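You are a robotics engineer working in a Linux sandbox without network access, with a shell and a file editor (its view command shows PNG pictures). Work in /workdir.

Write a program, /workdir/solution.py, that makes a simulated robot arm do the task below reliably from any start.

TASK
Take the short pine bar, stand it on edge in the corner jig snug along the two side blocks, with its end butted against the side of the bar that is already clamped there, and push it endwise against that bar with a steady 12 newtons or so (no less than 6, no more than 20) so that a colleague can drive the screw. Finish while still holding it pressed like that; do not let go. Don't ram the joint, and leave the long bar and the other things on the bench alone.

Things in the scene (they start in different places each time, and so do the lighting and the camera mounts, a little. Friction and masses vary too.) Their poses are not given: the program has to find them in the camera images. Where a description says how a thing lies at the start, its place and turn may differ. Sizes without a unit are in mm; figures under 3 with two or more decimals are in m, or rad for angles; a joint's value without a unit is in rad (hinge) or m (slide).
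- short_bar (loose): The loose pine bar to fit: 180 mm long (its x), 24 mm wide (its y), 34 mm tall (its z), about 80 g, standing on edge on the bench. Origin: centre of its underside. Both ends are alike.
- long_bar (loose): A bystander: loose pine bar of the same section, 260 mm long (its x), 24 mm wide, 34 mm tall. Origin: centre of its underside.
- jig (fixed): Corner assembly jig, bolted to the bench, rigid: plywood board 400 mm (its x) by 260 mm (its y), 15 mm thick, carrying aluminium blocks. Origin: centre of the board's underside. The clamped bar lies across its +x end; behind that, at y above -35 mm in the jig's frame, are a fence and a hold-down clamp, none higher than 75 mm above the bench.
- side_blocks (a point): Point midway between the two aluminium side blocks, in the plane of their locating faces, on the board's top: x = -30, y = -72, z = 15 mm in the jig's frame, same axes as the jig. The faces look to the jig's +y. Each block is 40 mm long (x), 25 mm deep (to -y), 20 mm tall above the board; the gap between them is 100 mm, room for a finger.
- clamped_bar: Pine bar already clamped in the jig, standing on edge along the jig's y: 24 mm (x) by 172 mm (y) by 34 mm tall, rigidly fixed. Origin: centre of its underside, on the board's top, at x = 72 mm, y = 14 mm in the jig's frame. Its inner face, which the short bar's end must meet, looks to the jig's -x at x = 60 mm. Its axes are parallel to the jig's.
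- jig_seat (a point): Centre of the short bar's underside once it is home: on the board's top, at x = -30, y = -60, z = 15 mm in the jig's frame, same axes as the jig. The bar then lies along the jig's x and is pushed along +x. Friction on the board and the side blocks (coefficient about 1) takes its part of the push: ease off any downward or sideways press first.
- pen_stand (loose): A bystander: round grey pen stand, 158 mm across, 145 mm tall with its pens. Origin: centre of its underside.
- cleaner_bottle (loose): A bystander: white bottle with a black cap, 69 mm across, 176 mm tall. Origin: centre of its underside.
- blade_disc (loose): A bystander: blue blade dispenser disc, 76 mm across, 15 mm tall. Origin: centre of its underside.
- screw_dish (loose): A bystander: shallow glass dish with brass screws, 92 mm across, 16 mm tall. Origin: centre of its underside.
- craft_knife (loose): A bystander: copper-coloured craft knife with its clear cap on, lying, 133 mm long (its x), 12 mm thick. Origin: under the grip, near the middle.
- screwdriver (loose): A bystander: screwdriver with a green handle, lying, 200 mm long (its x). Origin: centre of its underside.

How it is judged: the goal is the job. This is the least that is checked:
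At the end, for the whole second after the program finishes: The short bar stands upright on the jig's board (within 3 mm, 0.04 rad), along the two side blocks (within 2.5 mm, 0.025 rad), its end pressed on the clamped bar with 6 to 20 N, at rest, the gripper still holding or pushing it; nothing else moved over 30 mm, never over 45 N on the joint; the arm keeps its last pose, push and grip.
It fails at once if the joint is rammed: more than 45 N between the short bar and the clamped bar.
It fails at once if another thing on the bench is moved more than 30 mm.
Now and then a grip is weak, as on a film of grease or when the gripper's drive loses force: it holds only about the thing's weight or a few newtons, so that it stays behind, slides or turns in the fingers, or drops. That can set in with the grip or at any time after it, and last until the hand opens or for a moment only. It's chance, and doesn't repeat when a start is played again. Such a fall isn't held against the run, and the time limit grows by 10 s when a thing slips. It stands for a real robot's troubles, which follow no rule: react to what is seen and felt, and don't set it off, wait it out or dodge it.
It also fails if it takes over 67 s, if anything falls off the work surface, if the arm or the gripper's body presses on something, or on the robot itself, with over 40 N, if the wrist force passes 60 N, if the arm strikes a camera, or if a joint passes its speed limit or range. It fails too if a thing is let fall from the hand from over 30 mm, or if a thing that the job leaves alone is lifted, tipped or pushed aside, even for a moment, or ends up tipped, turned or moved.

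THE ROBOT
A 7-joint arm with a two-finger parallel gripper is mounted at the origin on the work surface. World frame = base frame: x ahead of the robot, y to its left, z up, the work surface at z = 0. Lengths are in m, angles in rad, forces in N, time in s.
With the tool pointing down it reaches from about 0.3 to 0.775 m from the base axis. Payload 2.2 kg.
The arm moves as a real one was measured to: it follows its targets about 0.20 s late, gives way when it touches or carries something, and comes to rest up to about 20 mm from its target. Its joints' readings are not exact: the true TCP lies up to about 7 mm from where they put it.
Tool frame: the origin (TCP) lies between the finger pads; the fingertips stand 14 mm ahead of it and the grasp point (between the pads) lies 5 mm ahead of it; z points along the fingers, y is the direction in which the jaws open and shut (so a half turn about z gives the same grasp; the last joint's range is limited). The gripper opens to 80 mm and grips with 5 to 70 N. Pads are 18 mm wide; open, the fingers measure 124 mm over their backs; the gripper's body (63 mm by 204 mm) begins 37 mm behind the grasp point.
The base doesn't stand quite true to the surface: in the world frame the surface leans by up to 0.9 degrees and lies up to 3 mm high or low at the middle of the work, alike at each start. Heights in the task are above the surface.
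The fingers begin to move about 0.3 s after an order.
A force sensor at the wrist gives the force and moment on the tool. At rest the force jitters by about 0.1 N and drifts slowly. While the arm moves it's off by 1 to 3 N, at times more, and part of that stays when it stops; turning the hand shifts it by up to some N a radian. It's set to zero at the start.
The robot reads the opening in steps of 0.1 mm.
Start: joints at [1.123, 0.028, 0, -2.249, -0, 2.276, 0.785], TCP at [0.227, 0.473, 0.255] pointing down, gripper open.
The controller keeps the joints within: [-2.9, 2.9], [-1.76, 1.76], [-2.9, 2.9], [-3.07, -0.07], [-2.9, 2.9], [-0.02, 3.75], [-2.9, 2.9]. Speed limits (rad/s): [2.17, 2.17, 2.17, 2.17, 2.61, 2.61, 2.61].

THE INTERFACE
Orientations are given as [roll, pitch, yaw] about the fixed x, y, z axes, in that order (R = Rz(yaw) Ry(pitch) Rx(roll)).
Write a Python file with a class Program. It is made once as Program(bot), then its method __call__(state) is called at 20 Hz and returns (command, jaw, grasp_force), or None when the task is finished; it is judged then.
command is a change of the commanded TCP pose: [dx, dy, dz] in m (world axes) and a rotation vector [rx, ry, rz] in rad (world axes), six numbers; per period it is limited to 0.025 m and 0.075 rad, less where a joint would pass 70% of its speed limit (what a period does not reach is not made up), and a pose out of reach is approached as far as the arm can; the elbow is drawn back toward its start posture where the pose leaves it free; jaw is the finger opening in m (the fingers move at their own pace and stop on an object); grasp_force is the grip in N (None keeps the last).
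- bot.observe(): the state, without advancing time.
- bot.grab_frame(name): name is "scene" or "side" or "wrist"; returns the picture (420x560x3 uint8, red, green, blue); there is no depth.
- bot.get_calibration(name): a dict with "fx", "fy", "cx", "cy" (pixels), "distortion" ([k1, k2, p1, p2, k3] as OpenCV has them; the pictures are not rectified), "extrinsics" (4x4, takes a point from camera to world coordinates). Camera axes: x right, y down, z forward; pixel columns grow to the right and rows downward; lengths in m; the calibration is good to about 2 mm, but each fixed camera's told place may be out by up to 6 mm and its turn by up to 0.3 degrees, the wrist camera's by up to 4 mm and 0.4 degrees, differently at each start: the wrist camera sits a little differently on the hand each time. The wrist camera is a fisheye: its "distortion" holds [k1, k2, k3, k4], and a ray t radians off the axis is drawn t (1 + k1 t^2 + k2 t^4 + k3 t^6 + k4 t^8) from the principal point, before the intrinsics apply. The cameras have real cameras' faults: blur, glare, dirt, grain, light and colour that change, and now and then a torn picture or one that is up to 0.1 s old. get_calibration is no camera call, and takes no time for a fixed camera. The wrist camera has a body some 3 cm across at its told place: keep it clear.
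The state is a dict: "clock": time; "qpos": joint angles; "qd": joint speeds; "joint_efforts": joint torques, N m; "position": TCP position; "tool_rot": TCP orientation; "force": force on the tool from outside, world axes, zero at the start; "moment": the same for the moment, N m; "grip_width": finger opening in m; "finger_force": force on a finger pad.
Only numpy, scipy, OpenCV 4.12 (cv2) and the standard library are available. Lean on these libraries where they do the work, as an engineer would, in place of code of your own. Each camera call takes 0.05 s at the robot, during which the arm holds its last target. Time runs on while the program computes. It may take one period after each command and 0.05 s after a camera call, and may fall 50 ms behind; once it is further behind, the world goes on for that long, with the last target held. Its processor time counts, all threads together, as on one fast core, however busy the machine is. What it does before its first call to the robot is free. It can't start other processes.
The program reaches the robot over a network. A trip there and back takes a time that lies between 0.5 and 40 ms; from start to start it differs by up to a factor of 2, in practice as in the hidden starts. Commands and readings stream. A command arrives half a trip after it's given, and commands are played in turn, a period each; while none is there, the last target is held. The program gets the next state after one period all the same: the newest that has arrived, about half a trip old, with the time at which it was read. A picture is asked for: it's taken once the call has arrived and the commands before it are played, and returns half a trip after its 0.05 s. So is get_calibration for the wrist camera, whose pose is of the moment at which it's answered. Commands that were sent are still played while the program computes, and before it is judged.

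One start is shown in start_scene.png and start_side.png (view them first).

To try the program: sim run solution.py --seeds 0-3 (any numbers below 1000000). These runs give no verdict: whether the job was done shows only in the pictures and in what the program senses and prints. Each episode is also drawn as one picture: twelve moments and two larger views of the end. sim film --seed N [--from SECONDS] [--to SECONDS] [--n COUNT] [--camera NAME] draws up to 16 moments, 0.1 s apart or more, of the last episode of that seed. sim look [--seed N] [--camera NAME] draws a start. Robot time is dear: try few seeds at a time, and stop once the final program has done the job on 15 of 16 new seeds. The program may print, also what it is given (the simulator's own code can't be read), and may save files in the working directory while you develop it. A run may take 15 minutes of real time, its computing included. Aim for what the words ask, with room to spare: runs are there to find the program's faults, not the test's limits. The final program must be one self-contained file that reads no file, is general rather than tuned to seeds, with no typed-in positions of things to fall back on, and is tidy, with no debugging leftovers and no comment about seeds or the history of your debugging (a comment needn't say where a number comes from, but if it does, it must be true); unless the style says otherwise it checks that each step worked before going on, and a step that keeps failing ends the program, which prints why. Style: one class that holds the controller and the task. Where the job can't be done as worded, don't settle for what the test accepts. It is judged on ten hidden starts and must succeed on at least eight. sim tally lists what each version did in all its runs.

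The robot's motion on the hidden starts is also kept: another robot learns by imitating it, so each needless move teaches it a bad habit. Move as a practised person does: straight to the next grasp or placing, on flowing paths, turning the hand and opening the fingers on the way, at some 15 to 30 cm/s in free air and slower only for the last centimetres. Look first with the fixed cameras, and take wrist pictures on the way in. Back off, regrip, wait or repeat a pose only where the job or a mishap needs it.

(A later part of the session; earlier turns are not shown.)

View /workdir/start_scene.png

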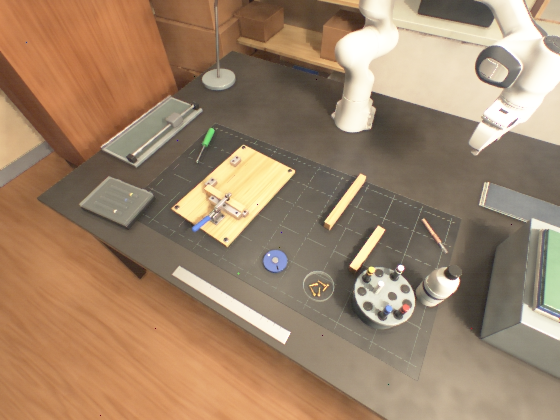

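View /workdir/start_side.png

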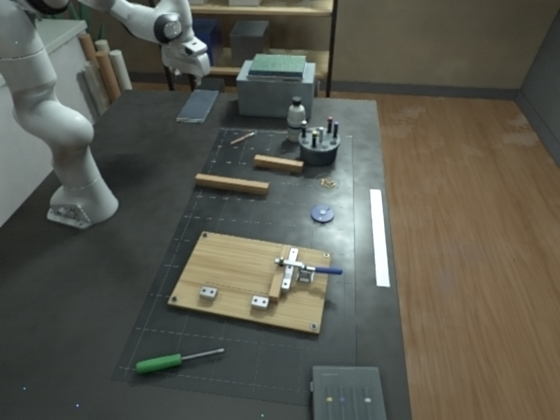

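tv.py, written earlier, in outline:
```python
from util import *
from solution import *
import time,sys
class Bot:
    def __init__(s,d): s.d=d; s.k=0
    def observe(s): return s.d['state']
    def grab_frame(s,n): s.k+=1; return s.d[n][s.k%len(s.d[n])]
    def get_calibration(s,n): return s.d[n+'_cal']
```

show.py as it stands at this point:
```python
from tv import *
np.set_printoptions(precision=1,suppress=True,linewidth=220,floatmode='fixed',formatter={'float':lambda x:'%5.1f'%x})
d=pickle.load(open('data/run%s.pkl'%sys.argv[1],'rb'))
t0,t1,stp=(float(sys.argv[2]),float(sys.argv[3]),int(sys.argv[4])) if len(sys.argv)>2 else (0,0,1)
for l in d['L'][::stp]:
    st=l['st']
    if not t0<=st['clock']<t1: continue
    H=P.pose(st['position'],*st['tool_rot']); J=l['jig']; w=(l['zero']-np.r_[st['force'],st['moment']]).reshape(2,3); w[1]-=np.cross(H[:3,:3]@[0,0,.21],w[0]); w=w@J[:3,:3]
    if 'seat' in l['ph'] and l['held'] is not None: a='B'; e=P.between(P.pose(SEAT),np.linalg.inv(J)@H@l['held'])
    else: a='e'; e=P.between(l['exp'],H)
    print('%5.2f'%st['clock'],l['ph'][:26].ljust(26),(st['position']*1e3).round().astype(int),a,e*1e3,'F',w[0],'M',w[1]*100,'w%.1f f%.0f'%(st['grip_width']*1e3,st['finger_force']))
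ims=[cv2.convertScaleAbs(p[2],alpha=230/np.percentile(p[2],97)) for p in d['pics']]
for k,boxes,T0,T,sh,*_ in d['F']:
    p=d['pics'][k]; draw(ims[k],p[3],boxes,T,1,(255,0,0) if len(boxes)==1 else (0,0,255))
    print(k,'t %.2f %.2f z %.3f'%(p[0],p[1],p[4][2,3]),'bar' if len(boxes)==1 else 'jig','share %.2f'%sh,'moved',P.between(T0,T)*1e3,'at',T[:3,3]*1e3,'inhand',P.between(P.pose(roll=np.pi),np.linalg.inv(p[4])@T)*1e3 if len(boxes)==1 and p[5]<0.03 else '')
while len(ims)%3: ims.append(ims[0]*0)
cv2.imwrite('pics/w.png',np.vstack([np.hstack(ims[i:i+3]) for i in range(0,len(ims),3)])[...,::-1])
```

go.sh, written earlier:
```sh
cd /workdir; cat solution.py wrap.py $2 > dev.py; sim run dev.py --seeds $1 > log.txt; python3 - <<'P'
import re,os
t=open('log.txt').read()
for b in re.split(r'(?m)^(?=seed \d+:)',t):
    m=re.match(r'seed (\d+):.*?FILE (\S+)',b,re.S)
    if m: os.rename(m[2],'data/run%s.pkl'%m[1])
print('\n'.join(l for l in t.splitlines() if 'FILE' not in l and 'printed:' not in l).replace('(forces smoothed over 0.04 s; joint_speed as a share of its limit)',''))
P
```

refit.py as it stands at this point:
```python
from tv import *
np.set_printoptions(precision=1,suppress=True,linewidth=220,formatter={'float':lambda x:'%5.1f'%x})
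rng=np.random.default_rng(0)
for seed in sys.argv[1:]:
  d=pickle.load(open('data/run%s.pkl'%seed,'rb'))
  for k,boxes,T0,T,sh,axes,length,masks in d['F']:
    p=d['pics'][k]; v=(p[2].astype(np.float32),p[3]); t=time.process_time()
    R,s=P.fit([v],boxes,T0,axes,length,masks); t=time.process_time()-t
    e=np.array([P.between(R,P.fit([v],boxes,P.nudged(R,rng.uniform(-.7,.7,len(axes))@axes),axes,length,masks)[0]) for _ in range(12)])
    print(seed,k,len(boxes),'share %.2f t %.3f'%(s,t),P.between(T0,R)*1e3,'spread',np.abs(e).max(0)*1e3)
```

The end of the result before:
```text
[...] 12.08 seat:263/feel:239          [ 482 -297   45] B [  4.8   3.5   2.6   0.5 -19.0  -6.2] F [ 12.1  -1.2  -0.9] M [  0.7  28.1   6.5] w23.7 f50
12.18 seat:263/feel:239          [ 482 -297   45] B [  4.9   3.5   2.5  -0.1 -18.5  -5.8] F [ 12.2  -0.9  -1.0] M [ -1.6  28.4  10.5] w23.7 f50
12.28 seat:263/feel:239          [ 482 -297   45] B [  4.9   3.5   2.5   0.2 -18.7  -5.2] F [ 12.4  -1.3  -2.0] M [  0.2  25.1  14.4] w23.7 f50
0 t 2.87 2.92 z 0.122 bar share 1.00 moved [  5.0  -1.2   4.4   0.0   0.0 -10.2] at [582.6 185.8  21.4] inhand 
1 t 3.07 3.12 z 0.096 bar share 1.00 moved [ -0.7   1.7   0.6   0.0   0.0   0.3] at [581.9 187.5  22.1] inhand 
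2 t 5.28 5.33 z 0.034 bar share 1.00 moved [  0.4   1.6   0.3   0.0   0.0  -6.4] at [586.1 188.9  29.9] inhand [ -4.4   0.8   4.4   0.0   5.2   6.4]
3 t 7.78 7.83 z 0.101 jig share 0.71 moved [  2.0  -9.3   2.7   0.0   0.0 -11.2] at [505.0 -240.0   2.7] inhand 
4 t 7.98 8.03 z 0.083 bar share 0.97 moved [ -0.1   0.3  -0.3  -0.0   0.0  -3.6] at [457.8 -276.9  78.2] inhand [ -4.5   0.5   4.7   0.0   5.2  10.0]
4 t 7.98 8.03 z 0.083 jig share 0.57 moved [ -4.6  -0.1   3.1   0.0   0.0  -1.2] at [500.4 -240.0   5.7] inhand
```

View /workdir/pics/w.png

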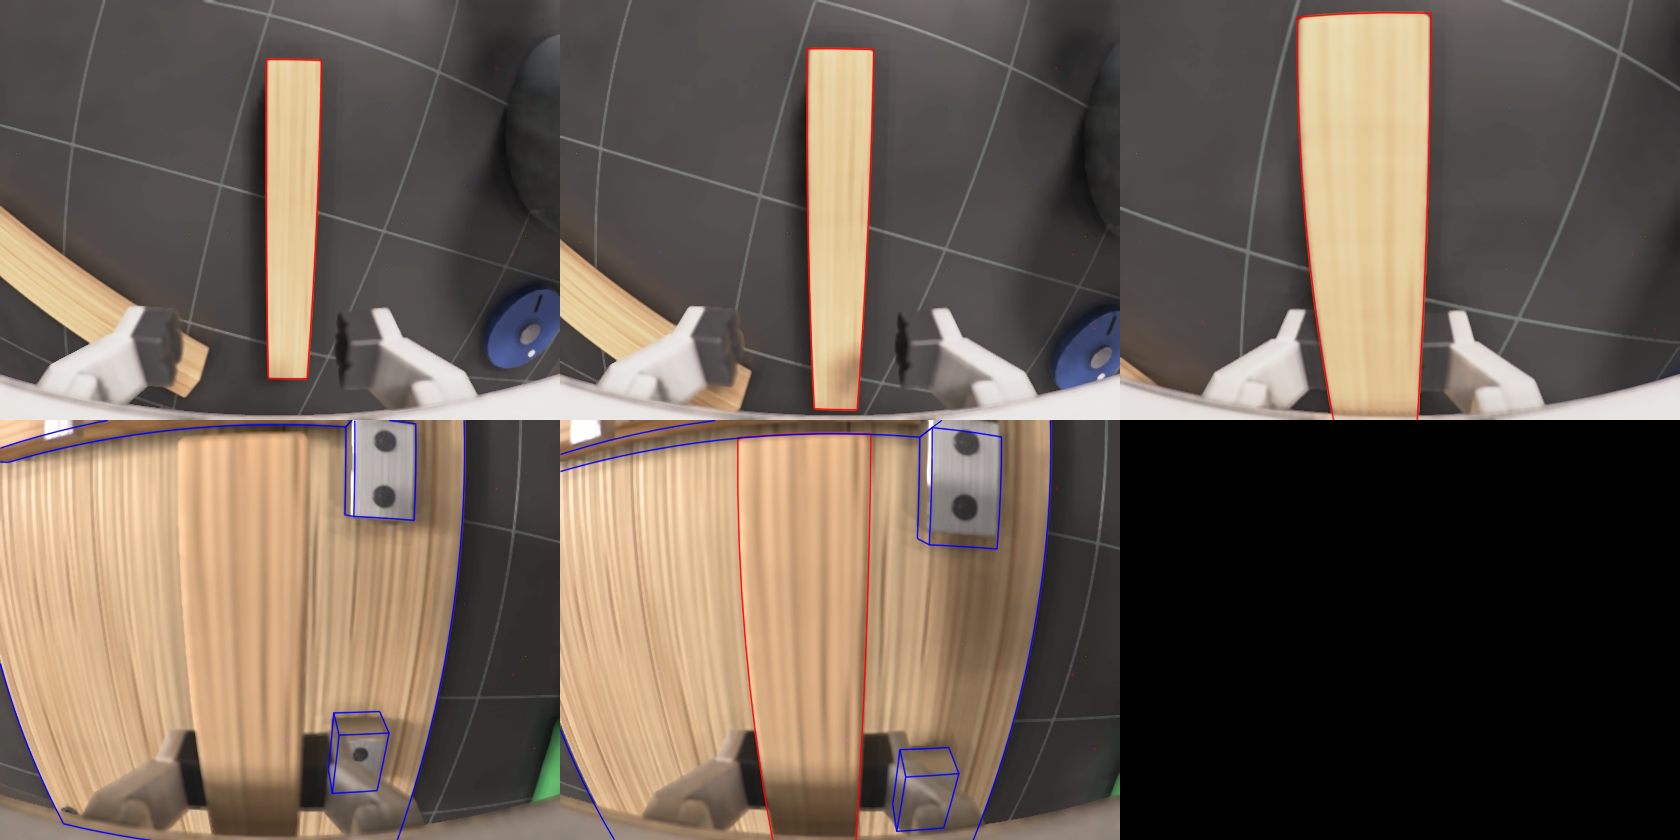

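```bash
cd /workdir; bash go.sh 5-8; cat > jt.py <<'E'
from tv import *
np.set_printoptions(precision=1,suppress=True,linewidth=220,formatter={'float':lambda x:'%5.1f'%x})
for seed in sys.argv[1:]:
  d=pickle.load(open('data/run%s.pkl'%seed,'rb')); l=d['L'][-1]; B=P.pose(l['st']['position'],*l['st']['tool_rot'])@l['held']
  J0=d['L'][3]['jig']; off=lambda J:P.between(P.pose(SEAT),np.linalg.inv(J)@B)*1e3
  print(seed,'fixed',off(J0))
  for k,boxes,T0,T,sh,axes,length,masks in d['F']:
    if len(boxes)==1: continue
    p=d['pics'][k]; v=(p[2].astype(np.float32),p[3])
    i=np.searchsorted([l['st']['clock'] for l in d['L']],p[0]); vel=(d['L'][i+1]['st']['position']-d['L'][i]['st']['position'])/(d['L'][i+1]['st']['clock']-d['L'][i]['st']['clock'])
    R,s=P.fit([v],boxes,T,P.free(.002,.002,.003,.02,.02,.004),length,masks)
    print('   ',k,'v',vel*1e3,'%.2f'%sh,off(T),'6dof %.2f'%s,off(R),'tilt',P.between(P.pose(yaw=P.yaw_of(R)),R)[3:5]*1e3)
E
python3 jt.py 2 3 4 5 6 7 8; python3 - <<'E'
import pickle,numpy as np
np.set_printoptions(precision=1,suppress=True,linewidth=220,formatter={'float':lambda x:'%5.1f'%x})
d=pickle.load(open('/workdir/data/run3.pkl','rb'))
for l in d['L'][::6]: print('%.2f'%l['st']['clock'],l['ph'][:6],l['trim']*1e3)
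E
```

```text
seed 5: ran (13.08 s, 0.45 s of it while the program computed)
  peaks : {'wrist_N': 13.76, 'joint_speed': 0.3}
    end F,M [11.5 -1.  -0.5] [ 3.4 18.6 -1.5] bar-seat [ 11.5   3.6   7.1   3.9 -16.1   2.3]
seed 6: ran (16.32 s, 0.43 s of it while the program computed)
  peaks : {'wrist_N': 17.38, 'joint_speed': 0.3}
    At 8.3 s: the bar has come down on top of something.
    end F,M [12.5 -1.9 -1.9] [ -1.5 -29.  -11.1] bar-seat [-0.  -0.3  1.3  2.6 -1.5 13.2]
seed 7: ran (12.38 s, 0.4 s of it while the program computed)
  peaks : {'wrist_N': 14.64, 'joint_speed': 0.23}
    end F,M [11.6 -1.2 -0.4] [  5.2 -16.4  -6.5] bar-seat [-0.8  3.5  6.3  9.  -1.8  4.8]
seed 8: ran (12.12 s, 0.49 s of it while the program computed)
  peaks : {'wrist_N': 12.61, 'joint_speed': 0.46}
    end F,M [11.3 -1.4 -2.3] [-2.5 -9.7 -0.1] bar-seat [-0.6  3.6  8.4  5.3  9.1  4.3]
seed 5 drawn, picture: /workdir/pics/film_26_5.png
seed 6 drawn, picture: /workdir/pics/film_26_6.png
seed 7 drawn, picture: /workdir/pics/film_26_7.png
seed 8 drawn, picture: /workdir/pics/film_26_8.png
4 run
2 fixed [  0.0 -11.7   8.0   9.2  -8.0 -18.3]
    3 v [ 21.1  -8.5 -111.3] 0.70 [  8.5   4.6   6.9   9.3  -7.9   0.8] 6dof 0.72 [  9.1   1.9   4.8  34.7 -10.0   6.1] tilt [-24.0   8.6]
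    4 v [  9.1 -27.2 -70.4] 0.84 [  2.6   3.6   4.0   9.3  -7.9   0.9] 6dof 0.93 [  2.5   1.6   3.7  38.0  -8.3   4.8] tilt [-27.6   7.8]
3 fixed [  1.1  -5.3   8.2   0.6 -19.0 -17.4]
    3 v [ 19.5   7.6 -106.4] 0.71 [  0.2   3.7   5.6   0.7 -18.9  -6.2] 6dof 0.89 [  0.3   1.5   3.7  24.0 -23.8  -1.0] tilt [-23.4   4.2]
    4 v [ 39.4 -25.6 -48.9] 0.57 [  4.9   3.6   2.5   0.7 -18.9  -5.0] 6dof 0.70 [  4.6   2.2   2.4  22.0 -25.2  -1.1] tilt [-21.4   5.6]
4 fixed [  9.4  -2.2   3.9  12.5 -15.7 -14.1]
    3 v [ 20.3  12.5 -106.0] 0.84 [ -0.9   3.3   6.8  12.6 -15.5   4.2] 6dof 0.84 [ -1.1   0.8   4.1  30.9  -8.5   0.3] tilt [-19.6  -2.0]
    4 v [ 32.4  -4.7 -66.0] 0.68 [ -0.5   3.2   5.5  12.6 -15.5   3.9] 6dof 0.87 [ -1.1   0.6   3.5  38.7 -19.4   4.5] tilt [-24.1  10.6]
5 fixed [  7.0  -2.8   4.8   3.8 -16.2 -17.6]
    3 v [ 15.9  20.7 -103.7] 0.51 [ 11.5   3.6   7.1   3.9 -16.1   2.3] 6dof 0.59 [ 11.4   0.7   4.9  36.3 -29.5   9.6] tilt [-29.9  18.1]
    4 v [ 16.4  -3.0 -72.1] 0.44 [ 12.6   4.0   6.3   3.9 -16.1   1.6] 6dof 0.59 [ 13.1   1.0   3.7  27.8 -14.2   1.0] tilt [-24.0   1.6]
6 fixed [  0.6  -6.3  10.1   2.6  -1.5  -6.9]
    3 v [ 20.4  17.8 -103.4] 0.53 [  6.0   6.6  16.6   2.6  -1.5   5.9] 6dof 0.58 [  5.3   2.8  14.7  43.1 -22.4  15.2] tilt [-38.5  24.4]
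    4 v [ 22.6 -12.5 -75.4] 0.52 [  6.5   8.4  15.6   2.6  -1.5   7.3] 6dof 0.67 [  6.5   3.6  12.5  40.3 -10.0  11.8] tilt [-36.8  11.8]
    5 v [  2.3  -0.3  -0.5] 0.56 [  6.1   1.1   3.7   2.6  -1.5  14.8] 6dof 0.65 [  7.4  -1.1  -0.5  -4.2  -0.9  14.9] tilt [  6.7  -1.2]
    6 v [  3.1  -0.8   2.3] 0.87 [ -0.0  -0.3   1.3   2.6  -1.5  13.2] 6dof 0.93 [  0.1  -0.1   2.0   5.0   8.3   8.7] tilt [ -3.2  -9.6]
7 fixed [  9.9  -4.5   8.7   9.0  -1.9  -8.5]
    3 v [ 20.8   5.9 -110.7] 0.79 [ -1.0   2.3   8.0   9.0  -1.9  -4.2] 6dof 0.85 [ -0.4   0.6   6.3  32.1  -7.4   5.8] tilt [-21.8   9.5]
    4 v [ 61.2 -34.1 -53.1] 0.86 [ -0.8   3.5   6.3   9.0  -1.8   4.8] 6dof 0.93 [ -1.0   0.7   4.4  36.5  -9.3   9.2] tilt [-25.7  12.2]
8 fixed [  0.3  -1.3   9.9   5.4   9.1 -12.0]
    3 v [ 19.5  25.4 -101.8] 0.86 [ -0.7   3.3   9.4   5.3   9.1   4.0] 6dof 1.00 [ -0.9   0.4   6.7  33.5   4.3   6.1] tilt [-28.6   0.4]
    4 v [ 38.0   7.3 -61.0] 0.79 [ -0.6   3.6   8.4   5.3   9.1   4.3] 6dof 0.91 [ -1.0   0.4   5.8  33.2   5.5   6.2] tilt [-28.1  -0.7]
0.00 pick:1 [  0.0   0.0   0.0   0.0   0.0   0.0]
1.02 pick:1 [  1.8  -1.1  -0.1   0.2   0.0   1.4]
1.32 pick:1 [  3.1  -2.2   0.1   0.6   0.0   3.8]
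1.62 pick:1 [  2.9  -2.1   0.1   0.8   0.0   5.8]
1.92 pick:1 [  2.8  -1.5   0.1   1.1  -0.1   7.5]
2.22 pick:1 [  3.1  -0.9   0.1   1.3  -0.6   8.8]
2.52 pick:1 [  3.5  -0.4  -0.3   1.3  -1.2   9.7]
2.82 pick:1 [  3.6   1.5  -1.5   1.7  -2.1   9.7]
3.23 pick:1 [  3.6   3.2   0.4   3.3  -6.5   5.3]
3.52 pick:1 [  3.7   2.7   0.7   3.7  -9.8  -1.1]
3.83 pick:1 [  3.7   2.1   0.5   3.4 -11.3  -4.9]
4.12 pick:1 [  3.8   1.7   1.0   0.8 -12.6  -5.5]
4.42 pick:1 [  3.8   1.2   2.0  -3.7 -13.8  -3.2]
4.72 pick:1 [  3.7   0.6   2.4  -4.1 -14.0  -1.1]
5.03 carry: [  3.5   0.1   2.6  -1.8 -14.0  -3.6]
5.38 carry: [  2.3  -0.1   5.7  -1.7 -12.7  -4.9]
5.67 carry: [  0.3  -1.7   8.3  -2.2 -10.7  -7.0]
5.97 carry: [ -1.3  -3.7   7.8  -3.2  -9.3  -9.0]
6.28 carry: [ -2.1  -3.8   7.5  -2.9  -9.1 -10.7]
6.58 carry: [ -2.3  -3.4   7.3  -2.5  -9.1 -12.0]
6.88 carry: [ -2.2  -3.1   7.2  -2.1  -9.1 -13.0]
7.17 carry: [ -1.9  -2.9   6.9  -1.9  -9.1 -13.5]
7.47 carry: [ -0.8  -2.6   5.8  -1.9  -8.6 -13.3]
7.78 carry: [  2.7  -0.8   3.2  -1.9  -8.5  -8.6]
8.18 carry: [  5.1  -4.2   2.6  -2.1 -11.1  -5.6]
8.48 carry: [  4.9  -5.3   1.8  -2.2 -11.2  -2.5]
8.78 seat:2 [  4.7  -5.2  -2.1  -4.4 -10.6   1.7]
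9.08 seat:2 [  3.4  -5.2  -7.4  -7.9 -13.2   6.2]
9.38 seat:2 [ -1.2  -6.5  -2.9 -11.8   1.9   2.8]
9.68 seat:2 [ -1.0 -12.3   1.8 -11.6   2.0  -5.8]
9.98 seat:2 [  1.6 -12.1   3.2  -9.9  -0.9   0.3]
10.28 seat:2 [  8.9  -7.7   4.5  -9.4  -1.3   0.8]
10.58 seat:2 [ 16.4  -7.8   2.6  -6.4  -0.2   1.0]
10.88 seat:2 [ 23.9  -6.1   4.1  -9.1  -0.1   1.1]
11.18 seat:2 [ 28.4  -4.8   7.6  -9.0  -3.5   1.1]
11.48 seat:2 [ 29.3  -4.2   9.2  -9.3  -6.2   1.1]
11.78 seat:2 [ 31.5  -3.9   9.0 -10.5  -5.0   1.1]
12.08 seat:2 [ 33.0  -3.8   8.1 -10.5  -4.5   1.1]
```

```bash
cd /workdir; python3 show.py 5; cp pics/w.png pics/w5.png;  python3 show.py 6 7.4 12 2; python3 -c "
import cv2,numpy as np
cv2.imwrite('pics/w.png',np.vstack([cv2.imread('pics/w5.png')[420:],cv2.imread('pics/w.png')[420:]]))"
```

View /workdir/pics/w.png

```text
0 t 2.77 2.83 z 0.123 bar share 1.00 moved [ 10.9  -1.8  -0.7   0.0   0.0 -19.7] at [475.8 146.3  16.3] inhand 
1 t 2.98 3.02 z 0.098 bar share 1.00 moved [ -0.4   1.5   2.4   0.0   0.0   2.7] at [475.4 147.8  18.7] inhand 
2 t 5.17 5.23 z 0.032 bar share 1.00 moved [  1.4  -0.1   0.5   0.0  -0.0  -8.0] at [479.1 149.5  28.1] inhand [ -6.1   1.4   3.9  -0.0  -0.4   8.0]
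3 t 7.18 7.23 z 0.096 jig share 0.51 moved [ -4.3  -6.3  -2.3   0.0   0.0 -19.9] at [517.2 -119.2  -2.3] inhand 
4 t 7.33 7.38 z 0.082 bar share 0.94 moved [ -0.2   0.0   0.3  -0.0  -0.0  -2.5] at [466.2 -152.3  78.1] inhand [ -6.2   1.4   3.6  -0.0  -0.4  10.5]
4 t 7.33 7.38 z 0.082 jig share 0.44 moved [ -1.2  -0.2   0.7   0.0   0.0   0.8] at [516.0 -119.4  -1.5] inhand 
 7.41 carry:222                  [ 394 -212  104] e [ -8.2  -2.9  12.5   6.4   1.5  -0.7] F [ -0.3   1.0  -0.4] M [ -8.9  -6.0  -3.0] w23.7 f50
 7.57 carry:222                  [ 397 -210   88] e [ -5.3   5.1   8.7   4.7   4.3   5.7] F [  0.0   1.7   1.4] M [-31.5   5.3  -2.1] w23.7 f50
 7.72 carry:222                  [ 401 -210   76] e [ -3.1  10.6   6.6   4.1   5.7   8.7] F [ -0.5   0.2   0.2] M [ -5.0  -5.2  -2.3] w23.7 f50
 7.82 carry:222                  [ 402 -215   69] e [ -1.9   9.3   5.9   3.7   5.5   8.0] F [ -0.5   0.4   0.9] M [ -7.6  -6.3  -2.3] w23.7 f50
 7.92 carry:222                  [ 403 -221   63] e [ -1.1   5.9   5.6   3.2   4.1   6.1] F [ -0.3   1.1   0.8] M [-17.6  -1.1  -1.6] w23.7 f50
 8.02 carry:222                  [ 404 -227   56] e [ -0.9   2.0   4.5   2.7   3.3   4.1] F [ -0.9   0.9   1.4] M [-11.2 -14.1  -3.1] w23.7 f50
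 8.12 carry:222                  [ 404 -230   50] e [ -0.9   0.2   2.9   4.3   4.6   2.8] F [  0.5  -0.0   1.2] M [-15.1   5.1  -0.6] w23.7 f50
 8.22 carry:222                  [ 405 -230   44] e [ -0.0   1.0   1.5   5.4   4.6   3.3] F [ 18.2  -7.0 -50.0] M [ 37.3 -45.0   2.8] w23.8 f50
 8.32 carry:222                  [ 406 -230   44] e [ -1.0   0.1  -2.1   0.0   0.0   0.8] F [  2.0  -1.0  -6.6] M [  7.9 -23.2  -5.1] w23.7 f50
 8.53 carry:222                  [ 406 -230   44] e [ -4.1  -0.1  -7.9   2.3  -3.7   2.0] F [  0.1  -0.3   0.8] M [  4.7 -24.2  -8.9] w23.7 f50
 8.62 carry:222                  [ 408 -231   45] e [ -5.6  -0.2 -14.4   2.5  -4.5   3.5] F [ -0.2   0.7   3.9] M [ -4.0   5.5  -9.4] w23.7 f50
 8.72 carry:222                  [ 413 -231   48] e [ -3.1  -0.7 -23.0   1.9  -4.1   4.7] F [ -1.5   1.1   5.4] M [ -7.9  16.6  -9.4] w23.7 f50
 8.88 carry:222                  [ 419 -232   61] e [ -0.3  -1.3 -31.8   0.8   5.9   5.1] F [  2.7   1.8   6.3] M [ -2.0  -1.1  -7.7] w23.7 f50
 8.97 carry:222                  [ 419 -233   75] e [ -1.2  -2.7 -33.1   3.5  13.8   3.8] F [  2.7   1.5   7.0] M [  2.4  -2.9  -6.3] w23.7 f50
 9.07 carry:222                  [ 422 -235   93] e [  1.5  -5.3 -29.6  -0.6   9.4   2.2] F [ -2.8   2.5   5.6] M [ -9.9  -1.0  -2.5] w23.7 f50
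 9.18 carry:222                  [ 426 -235  116] e [  6.4  -6.3 -18.8  -4.1  -0.2   1.5] F [ -2.5   2.8   4.4] M [-22.2   5.8  -1.6] w23.7 f50
 9.28 carry:222                  [ 428 -234  137] e [ 10.3  -6.5  -4.0  -5.2  -8.1   0.5] F [ -2.6   2.3   3.9] M [-14.1   2.9  -1.7] w23.7 f50
 9.38 carry:222                  [ 427 -233  150] e [ 11.4  -6.3   9.1  -9.9 -21.2  -0.8] F [ -4.2   2.6   2.9] M [-14.9 -25.9  -3.2] w23.7 f50
 9.47 carry:222                  [ 422 -230  150] e [  7.4  -4.0  14.3  -5.5 -18.4  -1.3] F [ -1.6   1.1   3.7] M [ 10.8  18.7  -0.7] w23.7 f50
 9.57 carry:222                  [ 416 -226  141] e [  1.8  -1.1  13.3  -1.8  -8.4  -0.4] F [ -1.1   1.8   4.9] M [ -3.6  29.1  -1.5] w23.7 f50
 9.68 carry:222                  [ 411 -223  128] e [ -2.5   1.7   9.8  -2.1  -0.5   2.7] F [ -1.2   1.6   4.9] M [  1.5  23.2   0.4] w23.7 f50
 9.78 carry:222                  [ 408 -221  115] e [ -4.9   3.5   5.7  -3.2   5.0   3.7] F [ -1.7   1.7   4.9] M [ -2.6  13.9  -0.5] w23.7 f50
 9.88 carry:222                  [ 407 -221  103] e [ -5.9   3.8   2.4  -3.5   8.2   0.8] F [ -1.7   0.5   5.7] M [ 25.6  18.2  -0.2] w23.7 f50
 9.97 carry:222                  [ 406 -221   93] e [ -6.6   3.3   0.3  -3.0  10.6  -1.3] F [ -1.3   1.4   6.3] M [  3.2  23.7  -0.0] w23.7 f50
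10.07 carry:222                  [ 407 -222   85] e [ -5.6   1.9  -0.1  -2.6  10.6  -2.5] F [ -1.7   1.3   4.4] M [ 10.2  19.0  -1.0] w23.7 f50
10.18 carry:222                  [ 409 -224   79] e [ -4.1   0.7   0.1  -2.3   9.3  -3.0] F [ -2.4   2.2   5.0] M [ -7.7   4.5  -0.6] w23.7 f50
10.28 carry:222                  [ 410 -224   73] e [ -2.6  -0.1   0.4  -2.0   7.6  -3.1] F [ -2.2   2.1   4.8] M [ -7.1   8.8  -1.8] w23.7 f50
10.38 carry:222                  [ 411 -225   68] e [ -1.4  -0.4   0.7  -1.7   5.9  -2.8] F [ -1.5   2.0   5.4] M [ -6.4  23.3  -1.0] w23.7 f50
10.47 carry:222                  [ 412 -225   63] e [ -0.6  -0.5   0.9  -1.3   4.6  -2.4] F [ -2.1   1.1   4.7] M [ 10.7  12.0  -1.2] w23.7 f50
10.57 carry:222                  [ 413 -225   58] e [ -0.0  -0.5   0.9  -1.1   3.5  -2.1] F [ -2.1   2.6   4.6] M [-17.2  10.8  -1.0] w23.7 f50
10.68 seat:259/feel:239          [ 413 -225   54] B [ -7.0   5.4  11.4  -1.1   2.7   0.6] F [ -0.0   0.5   0.4] M [-10.5  -0.8   1.3] w23.7 f50
10.78 seat:259/feel:239          [ 413 -225   51] B [ -6.8   5.3   7.8  -0.8   2.1   0.5] F [  0.2   0.5   0.6] M [-11.2   4.3   0.6] w23.7 f50
10.88 seat:259/feel:239          [ 413 -225   48] B [ -6.7   5.3   4.9  -0.2   1.8   0.4] F [ -0.1   0.3  -0.2] M [ -5.7  -2.2   0.1] w23.7 f50
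10.97 seat:259/feel:239          [ 413 -225   45] B [ -6.6   5.4   2.4   0.2   1.0   0.3] F [  0.4   0.4  -0.1] M [ -6.9   7.8   0.5] w23.7 f50
11.07 seat:259/feel:239          [ 414 -225   44] B [ -6.3   5.4   0.8   0.8   0.3  -0.1] F [  1.4  -0.3  -4.7] M [  3.9 -20.6   2.2] w23.7 f50
11.18 seat:262/feel:239          [ 414 -225   44] B [ -6.1   5.2   0.8   1.6  -0.5  -0.9] F [  0.8  -0.1  -5.0] M [ -0.3 -33.6  -1.9] w23.7 f50
11.28 seat:262/feel:239          [ 414 -225   44] B [ -6.0   4.9   0.9   1.8  -0.8  -1.6] F [  0.6  -0.5  -3.6] M [ -2.3 -27.6   5.5] w23.7 f50
11.38 seat:262/feel:239          [ 414 -226   44] B [ -5.8   4.0   1.2   2.0  -0.7  -2.9] F [  0.4  -0.6  -1.8] M [  1.4 -13.0   4.5] w23.7 f50
11.47 seat:262/feel:239          [ 414 -229   45] B [ -5.5   1.8   1.8   1.7  -1.9  -4.0] F [  0.1  -0.4  -1.1] M [  6.1  -0.7   1.5] w23.7 f50
11.57 seat:262/feel:239          [ 414 -230   45] B [ -5.6   0.5   1.9   2.2  -2.8   0.5] F [ -0.4  -2.1  -0.6] M [ -0.9  -6.0 -14.5] w23.7 f50
11.68 seat:262/feel:239          [ 414 -230   45] B [ -5.6   0.2   1.9   3.2  -3.2   2.8] F [ -0.3  -3.3  -2.0] M [ -4.3 -11.7 -22.6] w23.7 f50
11.78 seat:262/feel:239          [ 414 -230   44] B [ -5.6  -0.1   1.4   3.8  -2.9   5.4] F [  0.1  -4.6  -3.9] M [  3.3 -27.6 -21.2] w23.7 f50
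11.88 seat:262/feel:239          [ 414 -231   44] B [ -5.5  -0.4   1.2   3.1  -2.3   9.3] F [  0.7  -5.1  -4.3] M [  3.8 -29.4 -19.7] w23.7 f50
11.97 seat:263/feel:239          [ 414 -231   44] B [ -5.5  -0.6   1.3   3.6   0.8  12.6] F [ -0.1  -5.2  -0.6] M [ -0.7 -11.0  -1.6] w23.7 f50
0 t 2.70 2.76 z 0.115 bar share 0.94 moved [  6.2  -6.6   3.5   0.0   0.0 -27.6] at [505.2 216.9  20.5] inhand 
1 t 2.86 2.91 z 0.096 bar share 0.94 moved [ -3.1   1.2   1.7   0.0   0.0   3.6] at [502.0 218.1  22.2] inhand 
2 t 5.06 5.11 z 0.034 bar share 1.00 moved [ -2.3  -1.7   2.5   0.0  -0.0  -5.4] at [502.5 218.9  32.7] inhand [ -6.6   2.3   1.7   0.0   0.0   5.4]
3 t 7.46 7.52 z 0.096 jig share 0.53 moved [ -5.7 -12.8  -6.5   0.0   0.0 -12.8] at [440.6 -181.6  -6.5] inhand 
4 t 7.62 7.67 z 0.082 bar share 0.97 moved [  0.2   0.2   0.1  -0.0   0.0  -1.0] at [392.2 -210.7  80.0] inhand [ -6.4   2.1   1.6   0.0   0.0   6.5]
4 t 7.62 7.67 z 0.082 jig share 0.52 moved [ -0.6  -1.8   0.9   0.0   0.0  -1.4] at [440.1 -183.3  -5.5] inhand 
5 t 8.32 8.37 z 0.044 jig share 0.56 moved [  1.4   7.0  12.0   0.0   0.0  -7.5] at [441.5 -176.3   6.5] inhand 
6 t 8.42 8.47 z 0.044 bar share 0.94 moved [ -0.5   0.1  -1.0  -0.0  -0.0   1.9] at [399.0 -231.8  41.2] inhand [ -6.9   2.0   2.7   0.0   0.0   4.5]
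6 t 8.42 8.47 z 0.044 jig share 0.87 moved [  6.2   0.9   2.4   0.0   0.0   1.6] at [447.6 -175.4   8.9] inhand 
7 t 8.78 8.82 z 0.053 bar share 0.97 moved [ -0.3  -0.1   0.5  -0.0  -0.0   2.4] at [410.0 -233.0  50.6] inhand [ -7.1   2.2   2.1   0.0   0.0   2.1]
```

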